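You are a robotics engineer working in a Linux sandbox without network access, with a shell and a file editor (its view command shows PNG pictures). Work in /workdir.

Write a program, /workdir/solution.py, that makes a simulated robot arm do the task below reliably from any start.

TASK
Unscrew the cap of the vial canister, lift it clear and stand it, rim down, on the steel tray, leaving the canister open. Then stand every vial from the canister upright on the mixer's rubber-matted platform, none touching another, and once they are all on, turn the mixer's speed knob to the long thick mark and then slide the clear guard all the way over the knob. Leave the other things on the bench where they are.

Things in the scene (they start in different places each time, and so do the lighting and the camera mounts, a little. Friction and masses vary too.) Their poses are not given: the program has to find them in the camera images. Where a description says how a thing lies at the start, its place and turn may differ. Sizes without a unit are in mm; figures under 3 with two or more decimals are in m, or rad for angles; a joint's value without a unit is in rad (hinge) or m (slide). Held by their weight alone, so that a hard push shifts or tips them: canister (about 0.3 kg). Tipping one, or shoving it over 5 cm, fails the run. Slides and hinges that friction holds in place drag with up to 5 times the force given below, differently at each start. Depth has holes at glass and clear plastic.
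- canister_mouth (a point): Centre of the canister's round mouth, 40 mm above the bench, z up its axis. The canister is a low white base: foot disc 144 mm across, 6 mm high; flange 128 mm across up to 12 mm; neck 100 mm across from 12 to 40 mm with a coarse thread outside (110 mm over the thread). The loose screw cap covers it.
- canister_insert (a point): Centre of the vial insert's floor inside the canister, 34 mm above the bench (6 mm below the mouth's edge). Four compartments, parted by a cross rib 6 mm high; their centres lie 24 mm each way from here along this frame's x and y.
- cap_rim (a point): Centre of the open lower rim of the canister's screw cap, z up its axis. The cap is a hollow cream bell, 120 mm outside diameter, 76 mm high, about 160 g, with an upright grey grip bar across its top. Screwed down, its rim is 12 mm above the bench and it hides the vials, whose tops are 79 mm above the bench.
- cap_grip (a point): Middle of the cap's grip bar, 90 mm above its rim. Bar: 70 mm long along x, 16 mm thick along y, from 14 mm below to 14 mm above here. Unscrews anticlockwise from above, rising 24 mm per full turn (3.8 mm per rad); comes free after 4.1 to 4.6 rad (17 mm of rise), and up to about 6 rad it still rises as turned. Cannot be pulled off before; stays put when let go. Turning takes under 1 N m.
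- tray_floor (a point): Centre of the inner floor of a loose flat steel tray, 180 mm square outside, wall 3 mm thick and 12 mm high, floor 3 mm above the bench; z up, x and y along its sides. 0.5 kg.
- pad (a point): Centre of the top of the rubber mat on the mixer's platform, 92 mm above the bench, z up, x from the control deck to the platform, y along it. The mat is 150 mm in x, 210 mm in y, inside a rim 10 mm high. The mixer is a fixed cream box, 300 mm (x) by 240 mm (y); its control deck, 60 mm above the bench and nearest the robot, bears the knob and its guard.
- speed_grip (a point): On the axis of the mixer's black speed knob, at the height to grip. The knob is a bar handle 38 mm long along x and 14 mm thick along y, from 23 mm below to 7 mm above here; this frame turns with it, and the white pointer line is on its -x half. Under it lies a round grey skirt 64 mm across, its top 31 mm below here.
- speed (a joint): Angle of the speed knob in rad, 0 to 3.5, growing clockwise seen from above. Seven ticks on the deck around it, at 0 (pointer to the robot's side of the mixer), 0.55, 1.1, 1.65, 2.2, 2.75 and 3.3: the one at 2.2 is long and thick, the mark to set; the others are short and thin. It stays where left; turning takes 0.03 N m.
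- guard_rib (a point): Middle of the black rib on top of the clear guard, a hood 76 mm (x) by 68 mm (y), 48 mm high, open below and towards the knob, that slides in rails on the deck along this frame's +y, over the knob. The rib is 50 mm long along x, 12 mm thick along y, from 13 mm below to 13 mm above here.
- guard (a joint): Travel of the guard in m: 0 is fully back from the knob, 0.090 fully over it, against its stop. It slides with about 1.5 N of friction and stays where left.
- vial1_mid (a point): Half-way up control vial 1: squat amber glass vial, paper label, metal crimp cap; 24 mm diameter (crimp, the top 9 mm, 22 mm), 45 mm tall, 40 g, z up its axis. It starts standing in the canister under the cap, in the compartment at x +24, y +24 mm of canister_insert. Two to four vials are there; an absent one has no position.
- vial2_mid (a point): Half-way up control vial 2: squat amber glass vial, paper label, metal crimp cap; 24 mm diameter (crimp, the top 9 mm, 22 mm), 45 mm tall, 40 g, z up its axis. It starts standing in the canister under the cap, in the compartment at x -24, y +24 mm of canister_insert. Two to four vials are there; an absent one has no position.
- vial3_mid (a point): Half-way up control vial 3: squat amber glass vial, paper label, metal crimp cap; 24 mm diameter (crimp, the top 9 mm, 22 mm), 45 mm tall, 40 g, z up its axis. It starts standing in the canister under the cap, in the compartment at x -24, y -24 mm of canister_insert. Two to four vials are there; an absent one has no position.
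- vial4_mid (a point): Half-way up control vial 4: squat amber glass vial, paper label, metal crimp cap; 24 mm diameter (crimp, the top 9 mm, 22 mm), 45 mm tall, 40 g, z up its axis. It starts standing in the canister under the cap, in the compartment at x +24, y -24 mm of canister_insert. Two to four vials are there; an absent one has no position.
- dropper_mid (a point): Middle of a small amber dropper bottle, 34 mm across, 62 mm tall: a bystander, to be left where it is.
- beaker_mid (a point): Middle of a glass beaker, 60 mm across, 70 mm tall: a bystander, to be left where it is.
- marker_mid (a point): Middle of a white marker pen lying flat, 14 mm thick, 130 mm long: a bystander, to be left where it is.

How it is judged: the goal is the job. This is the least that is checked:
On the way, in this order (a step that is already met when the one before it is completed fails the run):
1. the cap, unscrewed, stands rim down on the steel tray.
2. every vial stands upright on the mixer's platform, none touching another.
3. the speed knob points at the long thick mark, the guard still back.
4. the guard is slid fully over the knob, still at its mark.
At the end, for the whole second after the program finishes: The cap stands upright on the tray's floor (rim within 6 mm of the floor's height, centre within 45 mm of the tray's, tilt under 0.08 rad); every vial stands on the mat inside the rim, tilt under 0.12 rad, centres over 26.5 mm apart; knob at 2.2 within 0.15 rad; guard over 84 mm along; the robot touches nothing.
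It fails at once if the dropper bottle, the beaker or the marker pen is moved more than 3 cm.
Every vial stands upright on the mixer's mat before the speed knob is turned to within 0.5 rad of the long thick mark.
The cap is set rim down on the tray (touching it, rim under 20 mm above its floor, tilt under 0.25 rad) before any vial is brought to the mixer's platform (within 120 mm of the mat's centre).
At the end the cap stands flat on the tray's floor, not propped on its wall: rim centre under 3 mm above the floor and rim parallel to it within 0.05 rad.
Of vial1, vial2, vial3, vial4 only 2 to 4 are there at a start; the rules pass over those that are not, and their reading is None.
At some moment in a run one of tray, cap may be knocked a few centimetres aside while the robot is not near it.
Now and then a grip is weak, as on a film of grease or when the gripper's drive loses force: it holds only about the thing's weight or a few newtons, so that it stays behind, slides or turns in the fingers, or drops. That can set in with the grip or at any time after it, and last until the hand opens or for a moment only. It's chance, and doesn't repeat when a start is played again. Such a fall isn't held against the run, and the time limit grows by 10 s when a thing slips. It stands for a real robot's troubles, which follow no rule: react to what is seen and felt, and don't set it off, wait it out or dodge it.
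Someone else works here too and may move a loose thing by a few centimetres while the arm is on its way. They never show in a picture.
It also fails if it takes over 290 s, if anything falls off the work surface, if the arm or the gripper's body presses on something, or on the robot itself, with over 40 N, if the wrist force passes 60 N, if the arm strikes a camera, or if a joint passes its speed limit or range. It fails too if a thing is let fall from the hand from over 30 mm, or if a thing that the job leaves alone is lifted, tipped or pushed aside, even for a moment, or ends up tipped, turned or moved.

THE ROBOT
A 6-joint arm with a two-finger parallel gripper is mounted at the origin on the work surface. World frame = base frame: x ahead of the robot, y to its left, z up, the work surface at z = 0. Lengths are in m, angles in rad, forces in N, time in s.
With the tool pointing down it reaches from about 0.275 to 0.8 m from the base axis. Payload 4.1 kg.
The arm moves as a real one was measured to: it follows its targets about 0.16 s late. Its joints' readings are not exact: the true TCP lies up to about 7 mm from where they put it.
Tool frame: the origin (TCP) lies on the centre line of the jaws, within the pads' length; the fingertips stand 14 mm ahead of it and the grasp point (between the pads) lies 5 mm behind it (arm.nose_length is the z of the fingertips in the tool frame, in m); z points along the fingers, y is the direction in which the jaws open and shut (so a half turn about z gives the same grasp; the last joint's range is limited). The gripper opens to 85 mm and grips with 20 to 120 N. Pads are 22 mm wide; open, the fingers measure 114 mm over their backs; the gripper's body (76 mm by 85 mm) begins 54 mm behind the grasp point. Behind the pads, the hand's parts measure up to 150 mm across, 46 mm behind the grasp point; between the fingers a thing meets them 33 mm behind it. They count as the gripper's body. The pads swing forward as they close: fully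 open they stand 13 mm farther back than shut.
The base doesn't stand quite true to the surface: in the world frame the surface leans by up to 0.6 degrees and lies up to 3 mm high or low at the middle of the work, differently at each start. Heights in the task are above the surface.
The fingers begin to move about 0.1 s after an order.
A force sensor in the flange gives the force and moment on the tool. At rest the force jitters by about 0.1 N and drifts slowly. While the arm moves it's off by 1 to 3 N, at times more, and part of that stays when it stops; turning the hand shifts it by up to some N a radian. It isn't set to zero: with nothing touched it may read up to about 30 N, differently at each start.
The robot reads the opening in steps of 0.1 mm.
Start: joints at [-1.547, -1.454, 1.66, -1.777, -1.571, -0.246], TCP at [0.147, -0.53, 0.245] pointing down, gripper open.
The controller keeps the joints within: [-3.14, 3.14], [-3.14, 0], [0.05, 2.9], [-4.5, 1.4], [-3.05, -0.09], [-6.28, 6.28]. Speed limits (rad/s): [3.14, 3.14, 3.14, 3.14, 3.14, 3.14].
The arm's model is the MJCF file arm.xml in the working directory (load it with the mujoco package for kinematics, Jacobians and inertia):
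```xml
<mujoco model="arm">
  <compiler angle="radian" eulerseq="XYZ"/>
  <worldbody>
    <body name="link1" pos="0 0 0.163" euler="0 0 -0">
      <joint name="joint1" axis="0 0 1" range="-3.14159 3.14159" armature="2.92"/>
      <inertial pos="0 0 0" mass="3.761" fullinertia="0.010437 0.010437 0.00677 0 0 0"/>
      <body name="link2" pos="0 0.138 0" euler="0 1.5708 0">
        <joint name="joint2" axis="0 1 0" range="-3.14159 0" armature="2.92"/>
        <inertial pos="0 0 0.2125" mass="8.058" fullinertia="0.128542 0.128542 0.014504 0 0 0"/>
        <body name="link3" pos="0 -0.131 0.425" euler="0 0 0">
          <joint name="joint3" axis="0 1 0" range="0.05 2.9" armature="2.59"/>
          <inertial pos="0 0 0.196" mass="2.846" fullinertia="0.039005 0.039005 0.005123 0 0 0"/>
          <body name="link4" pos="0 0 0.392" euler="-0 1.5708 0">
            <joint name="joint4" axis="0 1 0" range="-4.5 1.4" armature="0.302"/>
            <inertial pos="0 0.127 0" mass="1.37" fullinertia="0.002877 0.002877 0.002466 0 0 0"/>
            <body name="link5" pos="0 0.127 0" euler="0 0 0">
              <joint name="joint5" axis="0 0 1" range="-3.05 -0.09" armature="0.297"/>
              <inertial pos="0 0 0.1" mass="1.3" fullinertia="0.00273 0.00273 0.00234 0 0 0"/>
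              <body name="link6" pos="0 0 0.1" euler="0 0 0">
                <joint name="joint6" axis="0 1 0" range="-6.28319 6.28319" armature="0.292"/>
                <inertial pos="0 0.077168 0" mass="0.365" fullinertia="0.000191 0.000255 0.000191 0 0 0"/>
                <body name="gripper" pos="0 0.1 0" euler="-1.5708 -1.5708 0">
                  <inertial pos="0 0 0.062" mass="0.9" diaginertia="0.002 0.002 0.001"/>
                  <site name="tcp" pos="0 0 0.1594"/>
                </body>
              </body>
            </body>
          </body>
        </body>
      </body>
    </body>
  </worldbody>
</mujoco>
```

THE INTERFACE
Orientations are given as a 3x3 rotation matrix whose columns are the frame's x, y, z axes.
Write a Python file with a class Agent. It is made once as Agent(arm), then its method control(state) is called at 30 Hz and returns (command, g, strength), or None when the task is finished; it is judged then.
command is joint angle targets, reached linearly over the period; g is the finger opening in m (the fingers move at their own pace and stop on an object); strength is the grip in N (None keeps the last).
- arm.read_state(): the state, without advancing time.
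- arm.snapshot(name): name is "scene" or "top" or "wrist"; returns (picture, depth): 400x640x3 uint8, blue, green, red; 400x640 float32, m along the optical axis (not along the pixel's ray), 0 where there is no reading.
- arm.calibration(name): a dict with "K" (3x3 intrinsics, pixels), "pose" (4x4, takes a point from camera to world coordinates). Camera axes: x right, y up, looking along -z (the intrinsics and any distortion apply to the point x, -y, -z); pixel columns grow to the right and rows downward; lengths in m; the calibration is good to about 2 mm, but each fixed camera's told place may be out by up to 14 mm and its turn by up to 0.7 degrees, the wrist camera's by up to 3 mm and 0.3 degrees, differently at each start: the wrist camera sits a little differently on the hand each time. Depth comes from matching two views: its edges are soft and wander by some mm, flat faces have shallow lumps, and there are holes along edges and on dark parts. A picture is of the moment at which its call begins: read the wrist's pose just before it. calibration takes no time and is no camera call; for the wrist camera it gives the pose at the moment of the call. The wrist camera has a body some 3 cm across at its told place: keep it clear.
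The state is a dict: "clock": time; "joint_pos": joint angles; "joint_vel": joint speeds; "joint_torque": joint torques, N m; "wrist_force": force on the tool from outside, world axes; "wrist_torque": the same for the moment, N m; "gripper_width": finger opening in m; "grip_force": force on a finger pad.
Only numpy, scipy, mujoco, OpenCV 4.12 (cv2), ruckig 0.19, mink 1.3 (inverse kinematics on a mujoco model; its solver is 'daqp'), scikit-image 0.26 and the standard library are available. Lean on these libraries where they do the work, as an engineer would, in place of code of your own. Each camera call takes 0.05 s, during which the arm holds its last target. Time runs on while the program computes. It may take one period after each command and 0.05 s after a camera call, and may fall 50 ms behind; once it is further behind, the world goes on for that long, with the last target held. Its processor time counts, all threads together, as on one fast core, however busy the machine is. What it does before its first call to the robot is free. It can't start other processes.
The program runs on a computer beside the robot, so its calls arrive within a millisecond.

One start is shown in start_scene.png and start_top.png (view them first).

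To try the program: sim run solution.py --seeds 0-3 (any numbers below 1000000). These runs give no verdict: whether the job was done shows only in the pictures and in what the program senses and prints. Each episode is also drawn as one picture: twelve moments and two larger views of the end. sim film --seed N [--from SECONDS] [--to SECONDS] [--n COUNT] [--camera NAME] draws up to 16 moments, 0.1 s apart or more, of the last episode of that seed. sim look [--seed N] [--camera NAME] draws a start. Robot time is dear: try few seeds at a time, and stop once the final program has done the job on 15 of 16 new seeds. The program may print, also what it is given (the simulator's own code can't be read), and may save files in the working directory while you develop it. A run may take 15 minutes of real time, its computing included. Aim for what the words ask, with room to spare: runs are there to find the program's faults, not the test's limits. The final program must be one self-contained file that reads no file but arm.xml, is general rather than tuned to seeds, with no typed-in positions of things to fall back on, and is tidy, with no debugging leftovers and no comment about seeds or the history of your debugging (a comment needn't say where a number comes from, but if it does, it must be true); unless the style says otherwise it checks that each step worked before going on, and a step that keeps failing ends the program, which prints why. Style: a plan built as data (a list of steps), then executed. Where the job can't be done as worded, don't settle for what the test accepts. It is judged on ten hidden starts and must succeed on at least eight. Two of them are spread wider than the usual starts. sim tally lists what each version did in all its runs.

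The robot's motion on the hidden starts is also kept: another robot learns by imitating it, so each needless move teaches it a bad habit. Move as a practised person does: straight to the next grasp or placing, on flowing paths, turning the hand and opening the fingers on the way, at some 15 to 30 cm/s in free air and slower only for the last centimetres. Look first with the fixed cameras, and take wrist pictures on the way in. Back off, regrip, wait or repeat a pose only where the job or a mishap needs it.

View /workdir/start_scene.png

View /workdir/start_top.png

```bash
cd /workdir; ls -la; sim --help; sim run --help; sim look --help; sim film --help; nproc; python -V
```

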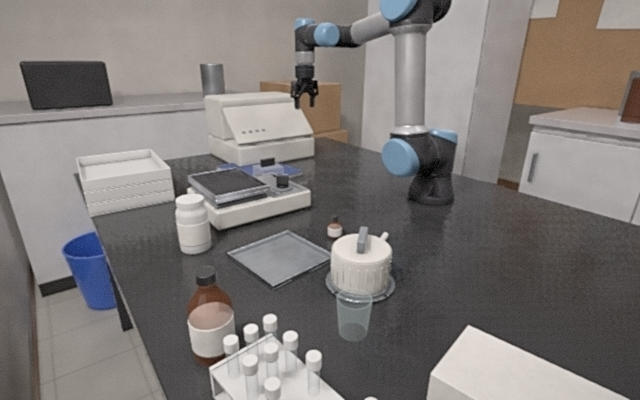

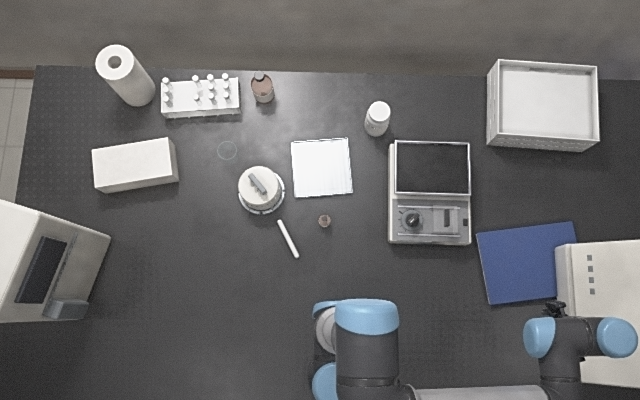

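```text
total 712
drwxr-xr-x  3 agent agent   4096 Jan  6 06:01 .
drwxr-xr-x 23 root  root    4096 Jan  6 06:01 ..
-rw-r--r--  1 agent agent   1908 Jan  1  1970 arm.xml
drwxr-xr-x  2 agent agent   4096 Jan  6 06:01 pics
-rw-r--r--  1 agent agent 358883 Jan  1  1970 start_scene.png
-rw-r--r--  1 agent agent 351498 Jan  1  1970 start_top.png
usage: sim [-h] {run,look,film,tally} ...

positional arguments:
  {run,look,film,tally}

options:
  -h, --help            show this help message and exit
usage: sim run [-h] [--seeds SEEDS] [--film] program

positional arguments:
  program

options:
  -h, --help     show this help message and exit
  --seeds SEEDS
  --film
usage: sim look [-h] [--seed SEED] [--camera CAMERA]

options:
  -h, --help       show this help message and exit
  --seed SEED
  --camera CAMERA
usage: sim film [-h] [--seed SEED] [--from START] [--to STOP] [--n N]
                [--camera CAMERA]

options:
  -h, --help       show this help message and exit
  --seed SEED
  --from START
  --to STOP
  --n N
  --camera CAMERA
4
Python 3.13.15
```

```bash
cd /workdir; mkdir -p data; cat > grab.py <<'E'
import numpy as np, pickle, time, os
class Agent:
    def __init__(s, arm): s.arm=arm
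    def control(s, st):
        d={'st':st}
        for c in ('top','scene','wrist'):
            cal=s.arm.calibration(c); d[c]=(cal,)+tuple(s.arm.snapshot(c))
        d['top2']=s.arm.snapshot('top')
        n='data/s_%d.pkl'%(time.time_ns()//1000)
        pickle.dump(d,open(n,'wb'))
        print(n, os.getcwd()); 
        np.set_printoptions(precision=4,suppress=True)
        print(st,[d[c][0] for c in ('top','scene','wrist')], s.arm.nose_length, [a for a in dir(s.arm) if a[0]!='_'])
        return None
E
time sim run grab.py --seeds 0-1; ls data pics
```

```bash
cd /workdir; time sim look --seed 2; for i in 3 4 5 6 7 8 9 10; do sim look --seed $i --camera top; done; sim tally
```

```text
seed 0: ran (1.61 s, 0.11 s of it while the program computed)
  peaks (forces smoothed over 0.04 s; joint_speed as a share of its limit): {'wrist_N': 0.02, 'joint_speed': 0.0}
  printed:
    data/s_1799215702622333.pkl /workdir
    {'clock': 0.0, 'joint_pos': array([-1.5471, -1.4535,  1.66  , -1.7773, -1.5708, -0.2461]), 'joint_vel': array([ 0.0008, -0.0006, -0.002 , -0.0007, -0.0016, -0.    ]), 'joint_torque': array([ -0.0538, -27.7555, -22.6949,  -2.5616,  -0.0029,   0.0147]), 'wrist_force': array([  6.0334,  11.0508, -18.4753]), 'wrist_torque': array([ 0.3749, -0.027 ,  0.1074]), 'grip_force': 0.0, 'gripper_width': 0.085384} [{'K': array([[523.3596,   0.    , 324.5698],
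           [  0.    , 523.3596, 196.5531],
           [  0.    ,   0.    ,   1.    ]]), 'pose': array([[-0.0266,  0.9768, -0.2125,  0.2063],
           [-0.9996, -0.0277, -0.0026,  0.0372],
           [-0.0084,  0.2123,  0.9772,  1.5544],
           [ 0.    ,  0.    ,  0.    ,  1.    ]])}, {'K': array([[370.4553,   0.    , 319.3524],
           [  0.    , 370.4553, 204.5509],
           [  0.    ,   0.    ,   1.    ]]), 'pose': array([[-0.8022, -0.2312,  0.5505,  1.0021],
           [ 0.5968, -0.3384,  0.7276,  0.7169],
           [ 0.018 ,  0.9122,  0.4094,  0.4673],
           [ 0.    ,  0.    ,  0.    ,  1.    ]])}, {'K': array([[320.9601,   0.    , 319.8933],
           [  0.    , 320.9601, 195.6119],
           [  0.    ,   0.    ,   1.    ]]), 'pose': array([[-0.964 ,  0.2512,  0.0872,  0.1492],
           [-0.2659, -0.9112, -0.3146, -0.6181],
           [ 0.0005, -0.3265,  0.9452,  0.3746],
           [ 0.    ,  0.    ,  0.    ,  1.    ]])}] 0.014 ['IKError', 'calibration', 'nose_length', 'read_state', 'snapshot']
seed 1: ran (1.57 s, 0.07 s of it while the program computed)
  peaks (forces smoothed over 0.04 s; joint_speed as a share of its limit): {'wrist_N': 0.01, 'joint_speed': 0.0}
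  printed:
    data/s_1799215702636618.pkl /workdir
    {'clock': 0.0, 'joint_pos': array([-1.5471, -1.4535,  1.66  , -1.7773, -1.5708, -0.2461]), 'joint_vel': array([-0.0005,  0.0004, -0.0018, -0.0001,  0.0018,  0.0017]), 'joint_torque': array([  0.2815, -28.0323, -22.641 ,  -2.5466,   0.0512,   0.0342]), 'wrist_force': array([  1.495 , -10.9239,  -4.7746]), 'wrist_torque': array([ 0.0342, -0.0008,  0.0297]), 'grip_force': 0.0, 'gripper_width': 0.085384} [{'K': array([[523.3596,   0.    , 324.5698],
           [  0.    , 523.3596, 196.5531],
           [  0.    ,   0.    ,   1.    ]]), 'pose': array([[-0.0349,  0.9769, -0.211 ,  0.1916],
           [-0.9993, -0.0371, -0.0064,  0.0603],
           [-0.0141,  0.2106,  0.9775,  1.569 ],
           [ 0.    ,  0.    ,  0.    ,  1.    ]])}, {'K': array([[370.4553,   0.    , 319.3524],
           [  0.    , 370.4553, 204.5509],
           [  0.    ,   0.    ,   1.    ]]), 'pose': array([[-0.7894, -0.2228,  0.572 ,  1.0117],
           [ 0.6137, -0.3084,  0.7269,  0.7006],
           [ 0.0144,  0.9248,  0.3802,  0.4103],
           [ 0.    ,  0.    ,  0.    ,  1.    ]])}, {'K': array([[320.9601,   0.    , 319.8933],
           [  0.    , 320.9601, 195.6119],
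           [  0.    ,   0.    ,   1.    ]]), 'pose': array([[-0.964 ,  0.2512,  0.0872,  0.1492],
           [-0.2659, -0.9112, -0.3146, -0.6181],
           [ 0.0005, -0.3265,  0.9452,  0.3746],
           [ 0.    ,  0.    ,  0.    ,  1.    ]])}] 0.014 ['IKError', 'calibration', 'nose_length', 'read_state', 'snapshot']
2 run
data:
s_1799215702622333.pkl
s_1799215702636618.pkl

pics:

real	0m32.591s
user	0m0.051s
sys	0m0.079s
```

```text
picture: /workdir/pics/look_1.png
picture: /workdir/pics/look_2.png
picture: /workdir/pics/look_3.png
picture: /workdir/pics/look_4.png
picture: /workdir/pics/look_5.png
picture: /workdir/pics/look_6.png
picture: /workdir/pics/look_7.png
picture: /workdir/pics/look_8.png
picture: /workdir/pics/look_9.png
version 1, grab.py: 2 runs, on seeds 0-1; peak wrist force 0 N, highest fall 0 mm, largest shift of a thing to be left alone 0 mm
The program as it stands hasn't run.

real	0m12.671s
user	0m0.039s
sys	0m0.004s
```

```bash
cd /workdir; python -c "
import cv2,numpy as np
ims=[cv2.imread(f'pics/look_{i}.png') for i in range(1,10)]
print([i.shape for i in ims])
ims=[cv2.resize(i,(640,400)) for i in ims]
cv2.imwrite('m.png',np.vstack([np.hstack(ims[i:i+3]) for i in (0,3,6)]))"
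```

View /workdir/m.png

```text
[(400, 640, 3), (400, 640, 3), (400, 640, 3), (400, 640, 3), (400, 640, 3), (400, 640, 3), (400, 640, 3), (400, 640, 3), (400, 640, 3)]
```

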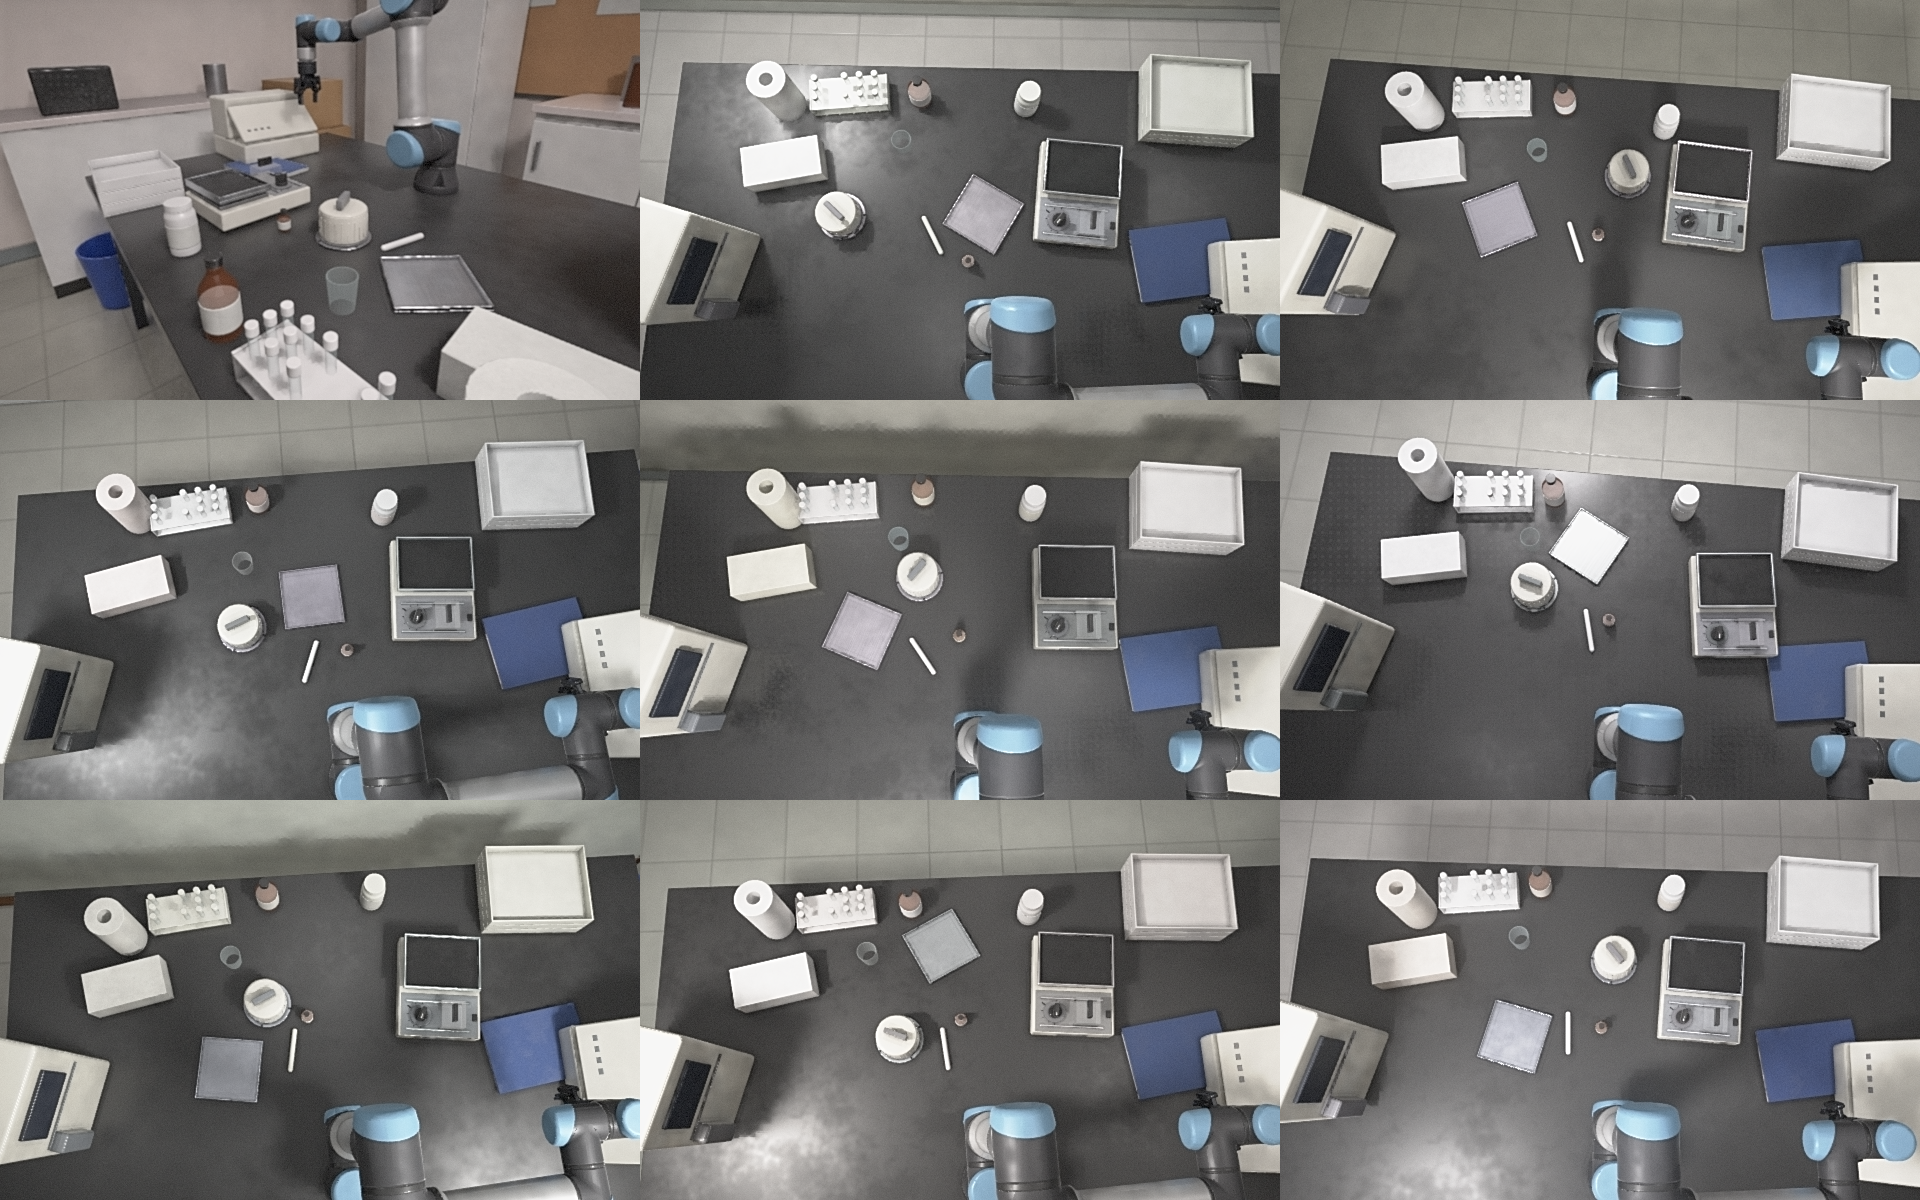

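```bash
cd /workdir; cat > viz.py <<'E'
import numpy as np, cv2, pickle, glob
def cloud(cal,dep):
    K=cal['K'];T=cal['pose']
    v,u=np.mgrid[:400,:640]
    p=np.stack([(u-K[0,2])/K[0,0]*dep,-(v-K[1,2])/K[1,1]*dep,-dep],-1)
    return p@T[:3,:3].T+T[:3,3]
def hcol(cal,dep,lo,hi):
    z=cloud(cal,dep)[...,2]
    im=cv2.applyColorMap((np.clip((z-lo)/(hi-lo),0,1)*255).astype(np.uint8),cv2.COLORMAP_TURBO); im[dep==0]=0
    return im
E
python -c "
from viz import *
rows=[]
for f in sorted(glob.glob('data/s_*')):
    d=pickle.load(open(f,'rb'))
    for c in ('top','scene'):
        cal,im,dep=d[c]
        rows.append(np.hstack([im,hcol(cal,dep,-.02,.14),hcol(cal,dep,-.025,.025)]))
cv2.imwrite('m.png',np.vstack(rows))
cal,im,dep=d['wrist']
cv2.imwrite('m2.png',np.hstack([im,hcol(cal,dep,-.02,.3)]))
print(dep[dep>0].min())
"
```

View /workdir/m.png

View /workdir/m2.png

```text
0.072331145
```

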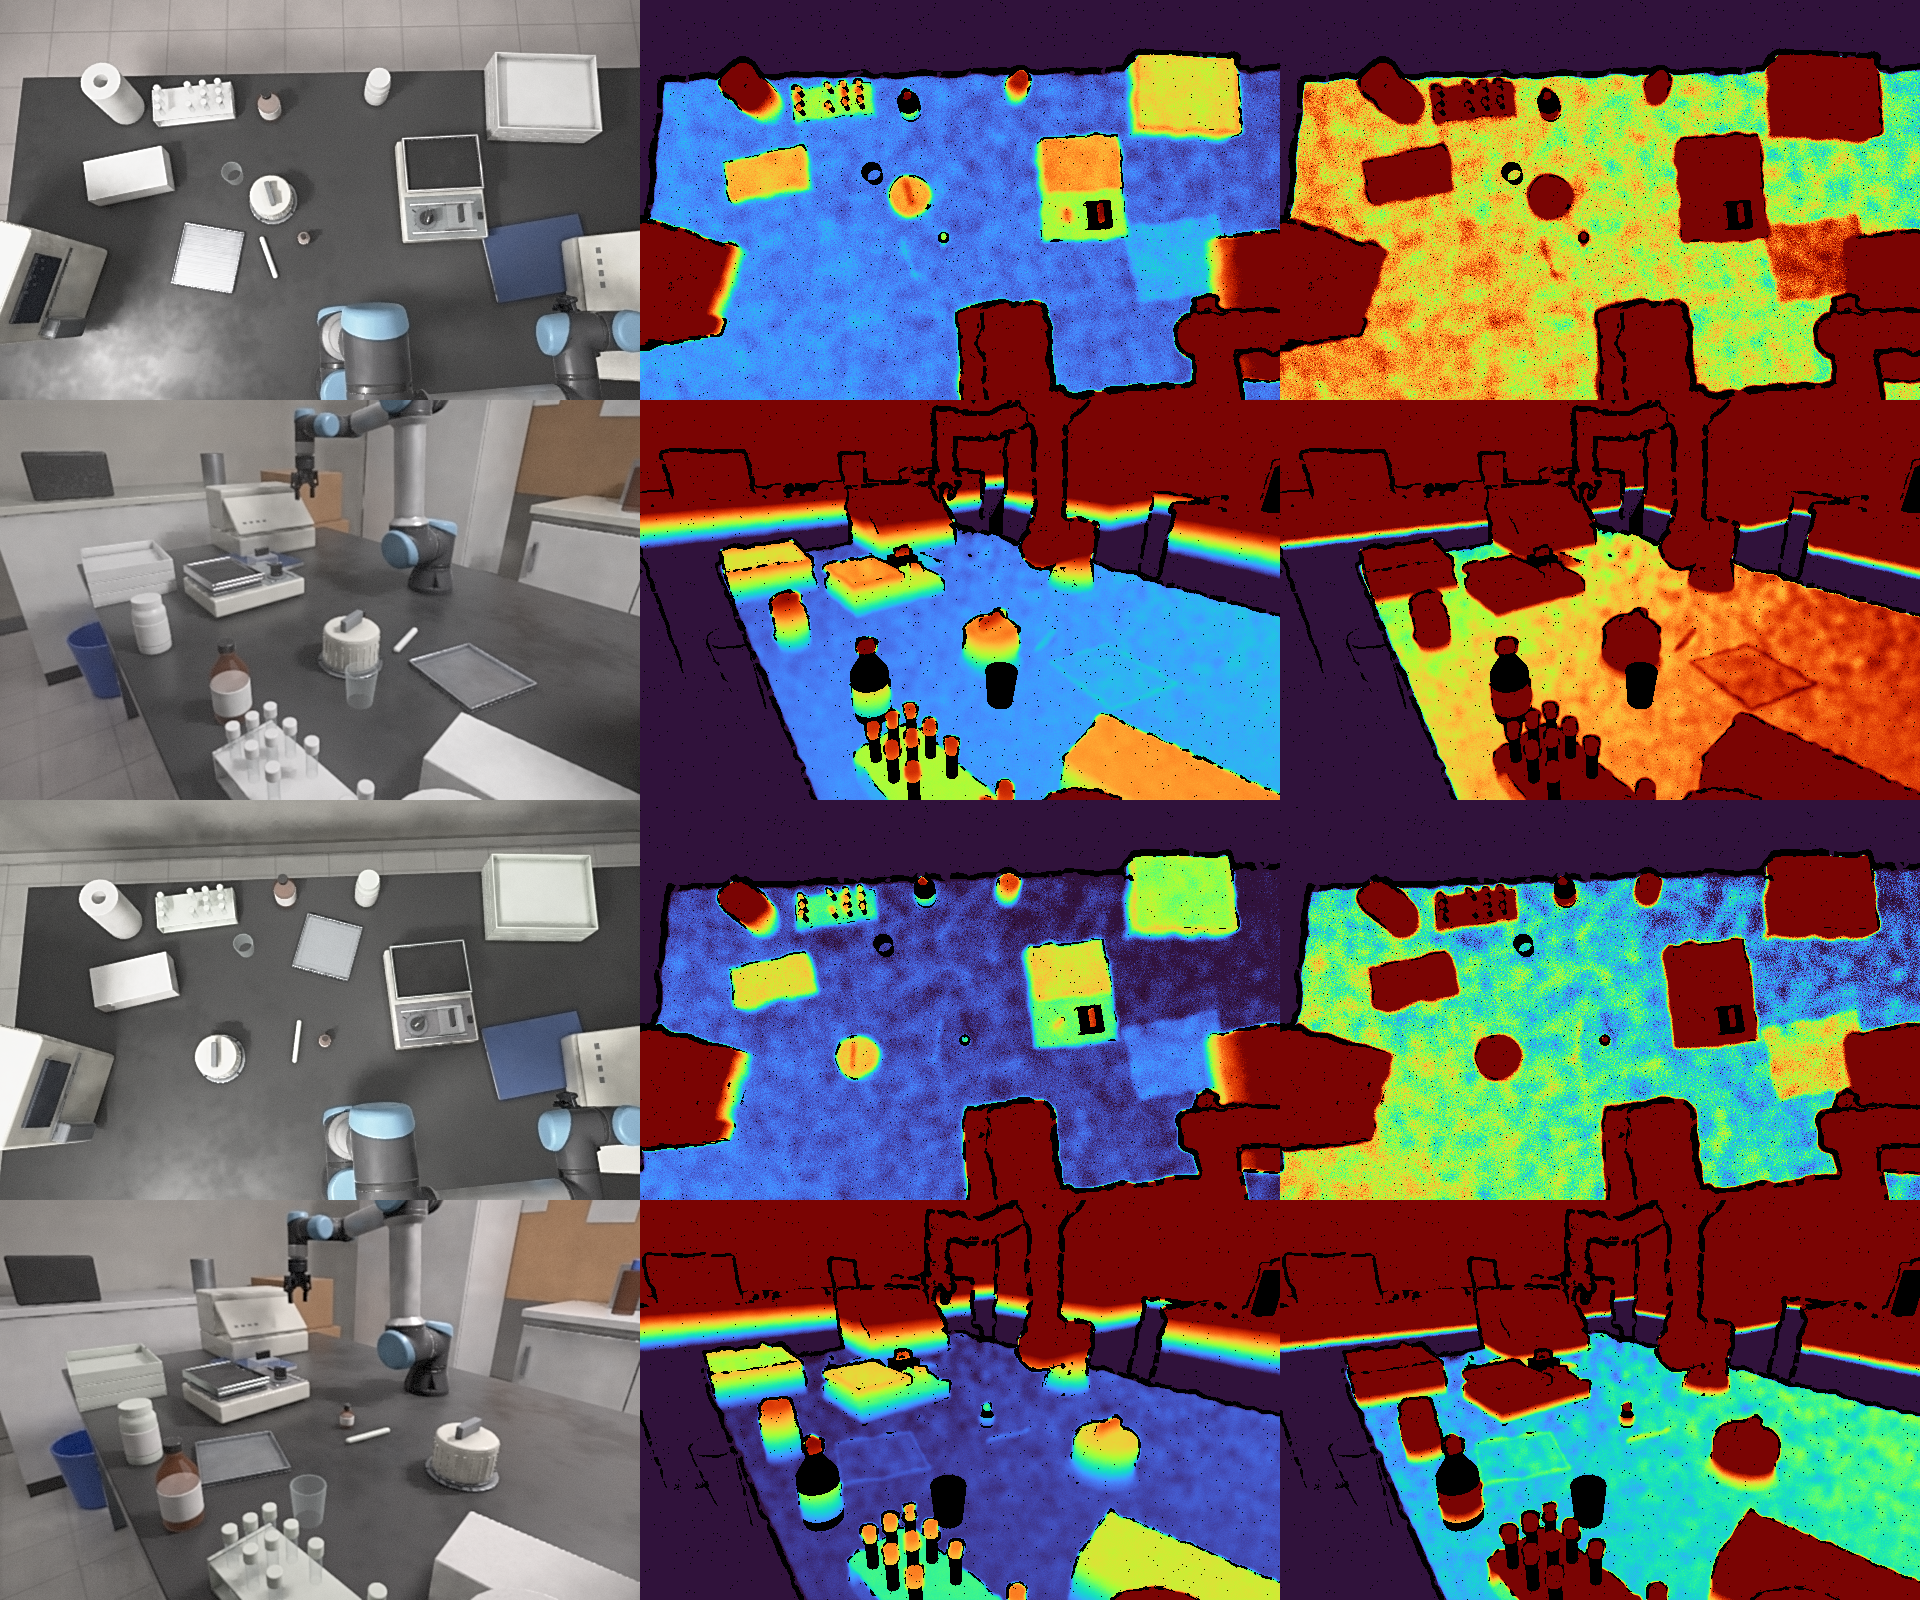

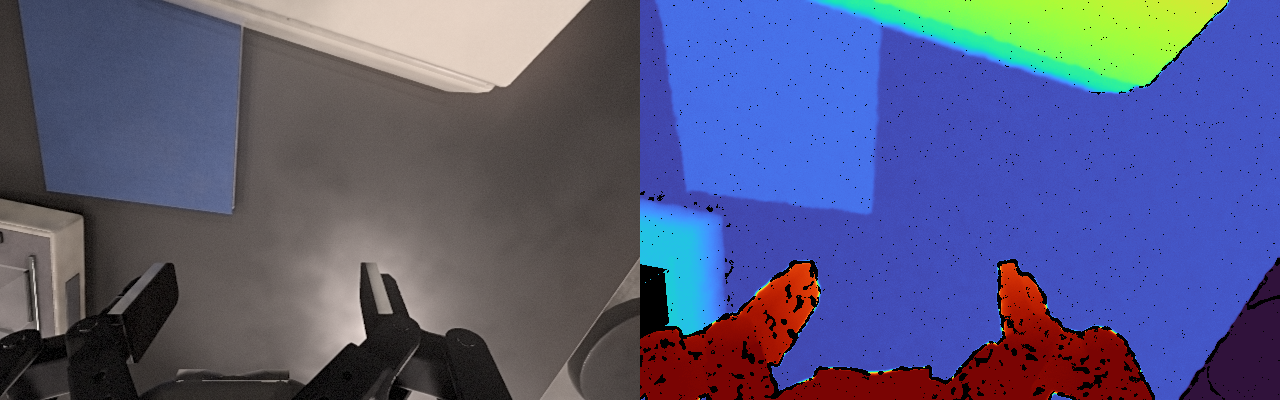

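```bash
cd /workdir; python -c "
from viz import *
import mujoco, mink, ruckig
np.set_printoptions(precision=4,suppress=True)
m=mujoco.MjModel.from_xml_path('arm.xml');D=mujoco.MjData(m)
ims=[]
for f in sorted(glob.glob('data/s_*')):
    d=pickle.load(open(f,'rb'))
    D.qpos[:]=d['st']['joint_pos'];mujoco.mj_forward(m,D)
    T=np.eye(4);T[:3,:3]=D.site_xmat[0].reshape(3,3);T[:3,3]=D.site_xpos[0]
    print(T);print(np.linalg.inv(T)@d['wrist'][0]['pose'])
    ims.append(cv2.resize(d['wrist'][1][230:400,60:460],None,fx=4,fy=4,interpolation=cv2.INTER_CUBIC))
    print(np.std((d['top'][2]-d['top2'][1])[250:290,250:300].clip(-.05,.05)))
cv2.imwrite('m.png',np.vstack(ims))
print([a for a in dir(ruckig.InputParameter) if a[0]!='_'])
"
```

View /workdir/m.png

```text
[[ 0.2665 -0.9638 -0.      0.1466]
 [-0.9638 -0.2665  0.     -0.5301]
 [-0.      0.     -1.      0.2453]
 [ 0.      0.      0.      1.    ]]
[[-0.0006  0.9452  0.3264  0.0855]
 [ 1.      0.0007 -0.0002  0.021 ]
 [-0.0005  0.3264 -0.9452 -0.1293]
 [ 0.      0.      0.      1.    ]]
0.006374058
[[ 0.2665 -0.9638 -0.      0.1466]
 [-0.9638 -0.2665  0.     -0.5301]
 [-0.      0.     -1.      0.2453]
 [ 0.      0.      0.      1.    ]]
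[[-0.0006  0.9452  0.3265  0.0855]
 [ 1.      0.0007 -0.0002  0.021 ]
 [-0.0005  0.3265 -0.9452 -0.1293]
 [ 0.      0.      0.      1.    ]]
0.007432557
['control_interface', 'current_acceleration', 'current_position', 'current_velocity', 'degrees_of_freedom', 'duration_discretization', 'enabled', 'intermediate_positions', 'interrupt_calculation_duration', 'max_acceleration', 'max_jerk', 'max_position', 'max_velocity', 'min_acceleration', 'min_position', 'min_velocity', 'minimum_duration', 'per_dof_control_interface', 'per_dof_synchronization', 'per_section_max_acceleration', 'per_section_max_jerk', 'per_section_max_position', 'per_section_max_velocity', 'per_section_min_acceleration', 'per_section_min_position', 'per_section_min_velocity', 'per_section_minimum_duration', 'synchronization', 'target_acceleration', 'target_position', 'target_velocity', 'validate']
```

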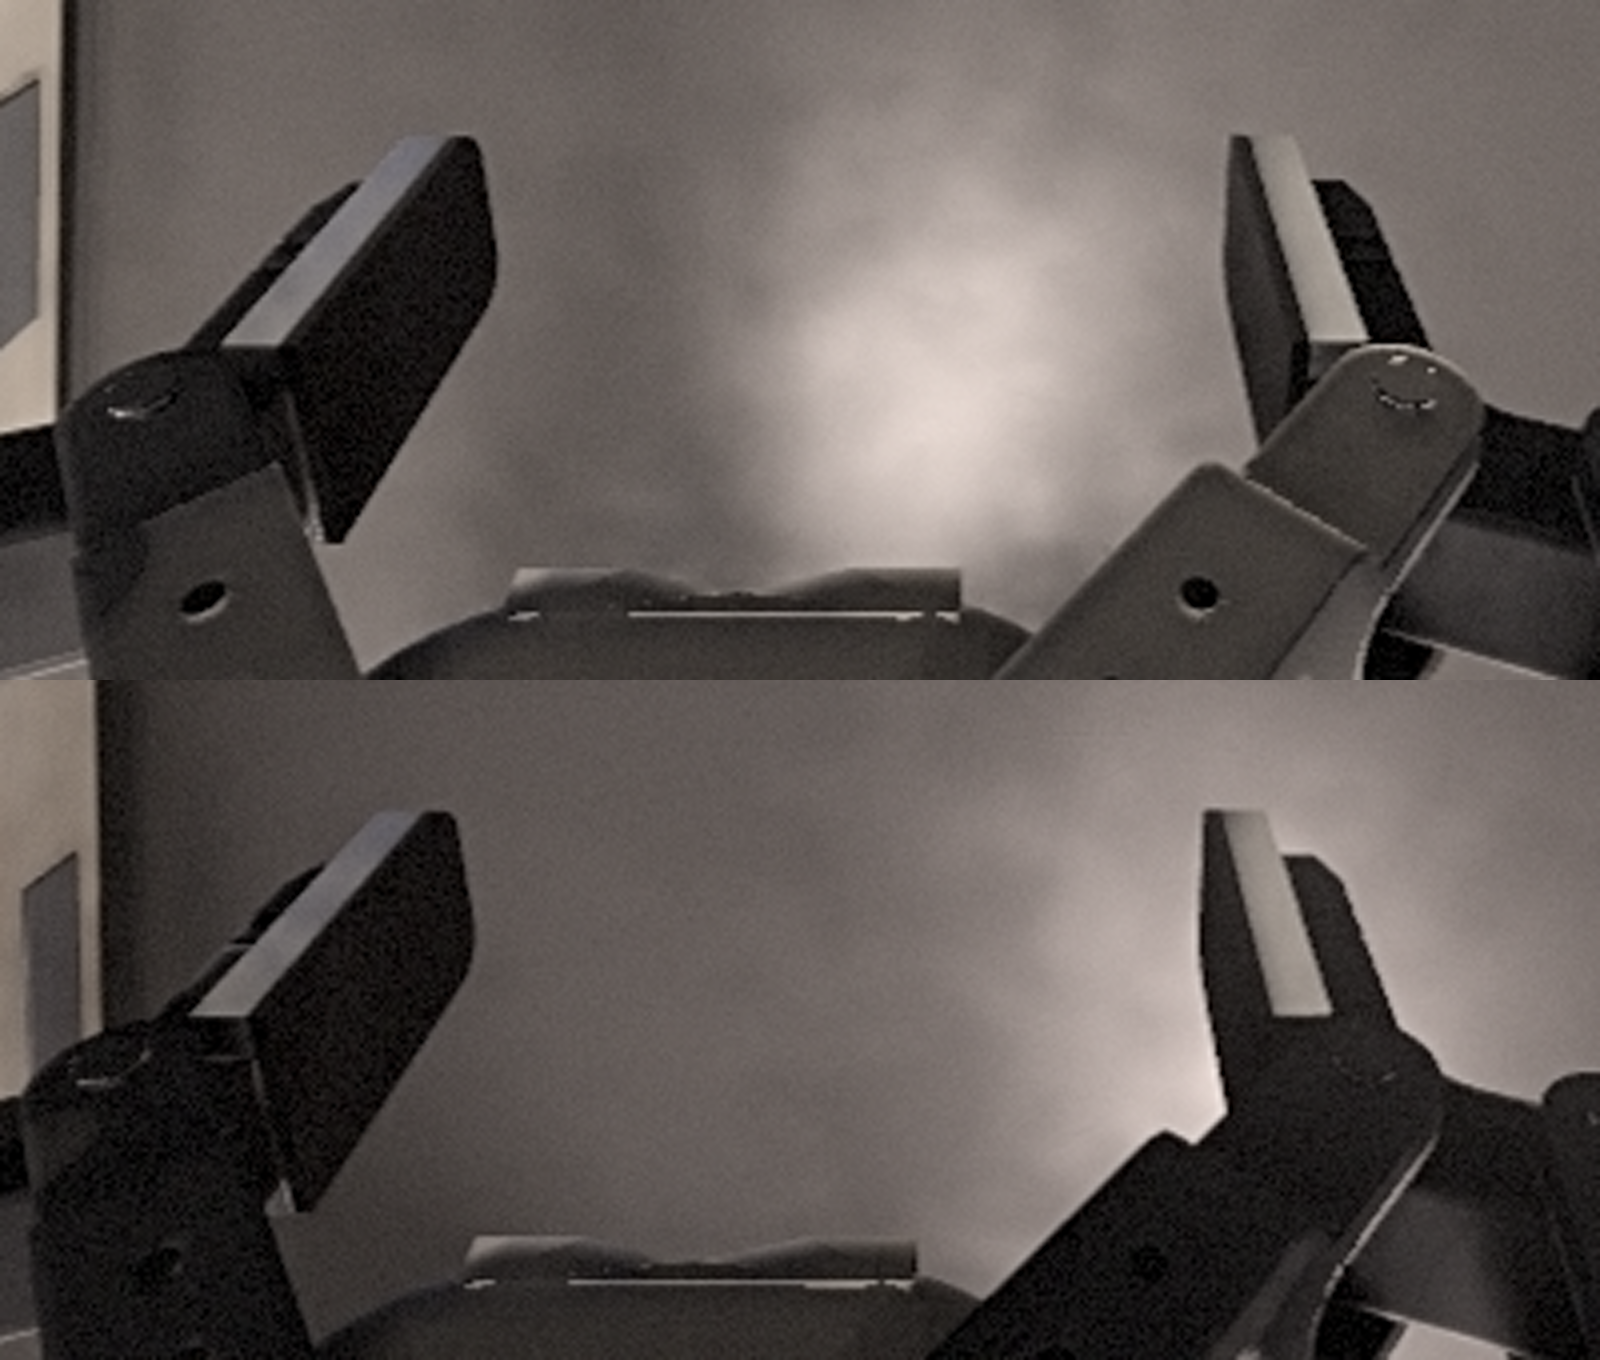

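```bash
cd /workdir; cat > core0.py <<'E'
import cv2, mink, mujoco, numpy as np, ruckig
from scipy.spatial.transform import Rotation
cv2.setNumThreads(1)
DT=1/30
class View:
    def __init__(s,cal,im,dep):
        s.K=cal['K'];s.T=cal['pose'].copy();s.im=im;s.dep=dep
    def points(s,step=1):
        v,u=np.mgrid[:400:step,:640:step];d=s.dep[::step,::step];ok=d>0;K=s.K
        u,v,d=u[ok],v[ok],d[ok]
        return np.stack([(u-K[0,2])/K[0,0]*d,-(v-K[1,2])/K[1,1]*d,-d],-1)@s.T[:3,:3].T+s.T[:3,3]
    def level(s):
        p=s.points(6);p=p[(abs(p[:,2])<.05)&(np.hypot(p[:,0],p[:,1])<.9)]
        A=np.c_[p[:,:2],np.ones(len(p))];c=np.array([0,0,np.median(p[:,2])])
        for t in (.02,.01,.006,.005):
            k=abs(A@c-p[:,2])<t;c=np.linalg.lstsq(A[k],p[k,2])[0]
        return c
def hmap(p,lo,n,res):
    ij=np.round((p[:,:2]-lo)/res).astype(int);k=((ij>=0)&(ij<n)).all(1);f=ij[k,0]*n[1]+ij[k,1]
    h=np.full(n[0]*n[1],-1.,np.float32);np.maximum.at(h,f,p[k,2].astype(np.float32))
    return cv2.morphologyEx(h.reshape(n),cv2.MORPH_CLOSE,np.ones((3,3)))
def overview(v):
    c=v.level();p=v.points();p[:,2]-=p[:,:2]@c[:2]+c[2]
    lo=np.array([0,-.85]);res=.005;H=hmap(p,lo,(180,340),res)
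    n,lab,st,ce=cv2.connectedComponentsWithStats((H>.045).astype(np.uint8))
    out={}
    for i in range(1,n):
        ij=np.argwhere(lab==i);(cx,cy),(w,h),a=cv2.minAreaRect(ij.astype(np.float32));w,h=sorted((w*res,h*res));z=np.median(H[lab==i])
        if abs(w-.12)<.02 and abs(h-.12)<.02 and abs(z-.088)<.015: out['cap']=lo+res*np.array([cx,cy])
        if abs(w-.24)<.025 and abs(h-.3)<.025 and z<.1 and np.std(H[lab==i])>.012: out['mixer']=lo+res*np.array([cx,cy])
    return out
class Hand:
    def __init__(s,arm):
        s.arm=arm;s.model=mujoco.MjModel.from_xml_path('arm.xml');s.cfg=mink.Configuration(s.model);s.fk=mink.Configuration(s.model)
        s.task=mink.FrameTask('tcp','site',1.,.5);s.g=.085;s.f=40
        s.st=arm.read_state();q=s.st['joint_pos'];s.cfg.update(q)
        s.pose=np.r_[s.tcp(q)[:3,3],q[0]-q[5]]
        s.otg=ruckig.Ruckig(4,DT);s.inp=ruckig.InputParameter(4);s.out=ruckig.OutputParameter(4)
        s.inp.max_acceleration=[.8,.8,.8,5];s.inp.max_jerk=[6,6,6,30]
    def tcp(s,q):
        s.fk.update(q);return s.fk.get_transform_frame_to_world('tcp','site').as_matrix()
    def cmd(s):
        R=Rotation.from_euler('ZX',[s.pose[3],np.pi]).as_matrix()
        s.task.set_target(mink.SE3.from_rotation_and_translation(mink.SO3.from_matrix(R),s.pose[:3]))
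        for _ in range(2): s.cfg.integrate_inplace(mink.solve_ik(s.cfg,[s.task],DT,'daqp',1e-8),DT)
        return s.cfg.q.copy(),s.g,s.f
    def move(s,goal,v=.25,each=None):
        s.inp.current_position=list(s.pose);s.inp.target_position=list(goal);s.inp.max_velocity=[v,v,v,1.8];k=0
        while True:
            r=s.otg.update(s.inp,s.out);s.out.pass_to_input(s.inp);s.pose=np.array(s.out.new_position);yield s.cmd();k+=1
            if each: each(k)
            if r!=ruckig.Result.Working: return
    def wait(s,t):
        for _ in range(round(t*30)): yield s.cmd()
E
cat core0.py > ex1.py; cat >> ex1.py <<'E'
import pickle,time
class Agent:
    def __init__(s,arm): s.arm=arm;s.h=Hand(arm);s.gen=s.run();s.pics=[];s.log=[]
    def snap(s,c,tag):
        st=s.arm.read_state();cal=s.arm.calibration(c);im,dep=s.arm.snapshot(c);s.pics.append((tag,c,st,cal,im,dep));return View(cal,im,dep)
    def control(s,st):
        s.h.st=st;r=next(s.gen,None);s.log.append((st,s.h.pose.copy(),s.h.tcp(st['joint_pos']),r))
        if r is None or len(s.log)%150==0: pickle.dump((s.pics,s.log),open('data/ex1.pkl','wb'))
        return r
    def run(s):
        h=s.h;o=overview(s.snap('top','t'));print(o);s.snap('wrist','start')
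        m=o['mixer'];c=o['cap']
        yield from h.move([m[0]-.08,m[1],.25,0]);yield from h.wait(.4);s.snap('wrist','mixer')
        yield from h.move([m[0]-.1,m[1]+.03,.18,0]);yield from h.wait(.4);s.snap('wrist','knob')
        yield from h.move([*c,.22,0],each=lambda k:k%15==0 and s.snap('wrist','mov'));yield from h.wait(.5);v=s.snap('wrist','cap')
        yield from h.move([*c,.22,-np.pi]);yield from h.wait(.5);v2=s.snap('wrist','cap2')
        cs=[]
        for w in (v,v2):
            p=w.points();p=p[(np.hypot(*(p[:,:2]-c).T)<.09)&(p[:,2]<.14)];top=np.median(p[p[:,2]>np.percentile(p[:,2],99)-.005,2]);b=p[p[:,2]>top-.005]
            ax=np.linalg.eigh(np.cov(b[:,:2].T))[1][:,1];yaw=np.arctan2(ax[1],ax[0])%np.pi-np.pi;cs.append(b.mean(0));print(b.mean(0),top,yaw,w.level())
        c=np.mean(cs,0)[:2];h.g=.045
        yield from h.move([*c,.16,yaw]);yield from h.wait(.4);s.snap('wrist','cap3')
        yield from h.move([*c,top-.008,yaw],.1);yield from h.wait(.4);s.snap('wrist','cap4');h.g=0;h.f=60
        yield from h.wait(1);s.snap('wrist','held');s.snap('top','held');s.snap('scene','held')
        f0=h.st['wrist_force'];
        for x in h.move(h.pose+[0,0,4.9*.00382,4.9],.004,each=lambda k:k%40==0 and s.snap('wrist','turn')):
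            yield x
            if np.linalg.norm(h.st['wrist_force']-f0)>40: print('force');return
        yield from h.wait(.4)
        for x in h.move(h.pose+[0,0,.075,0],.04):
            yield x
            if np.linalg.norm(h.st['wrist_force']-f0)>40: print('force');return
        yield from h.wait(.4);s.snap('wrist','up');s.snap('scene','up')
        yield from h.move(h.pose+[-.15,.17,0,0]);yield from h.wait(.4);s.snap('wrist','tray');s.snap('top','tray');s.snap('scene','tray')
E
time sim run ex1.py --seeds 0
```

```text
seed 0: ran (24.84 s, 1.02 s of it while the program computed)
  peaks (forces smoothed over 0.04 s; joint_speed as a share of its limit): {'wrist_N': 3.38, 'joint_speed': 0.57}
  printed:
    {'mixer': array([ 0.55321796, -0.30053581]), 'cap': array([0.53926468, 0.20544113])}
    [0.52928447 0.19246841 0.12127997] 0.12160603824260688 -2.8594827914211876 [-0.00102513  0.00829597  0.00498601]
    [0.52463426 0.19100005 0.12136584] 0.12172403643106128 -2.8528367998813784 [-0.00028548  0.00072214  0.00627661]
seed 0 drawn, picture: /workdir/pics/film_3_0.png
1 run

real	1m11.296s
user	0m0.028s
sys	0m0.028s
```

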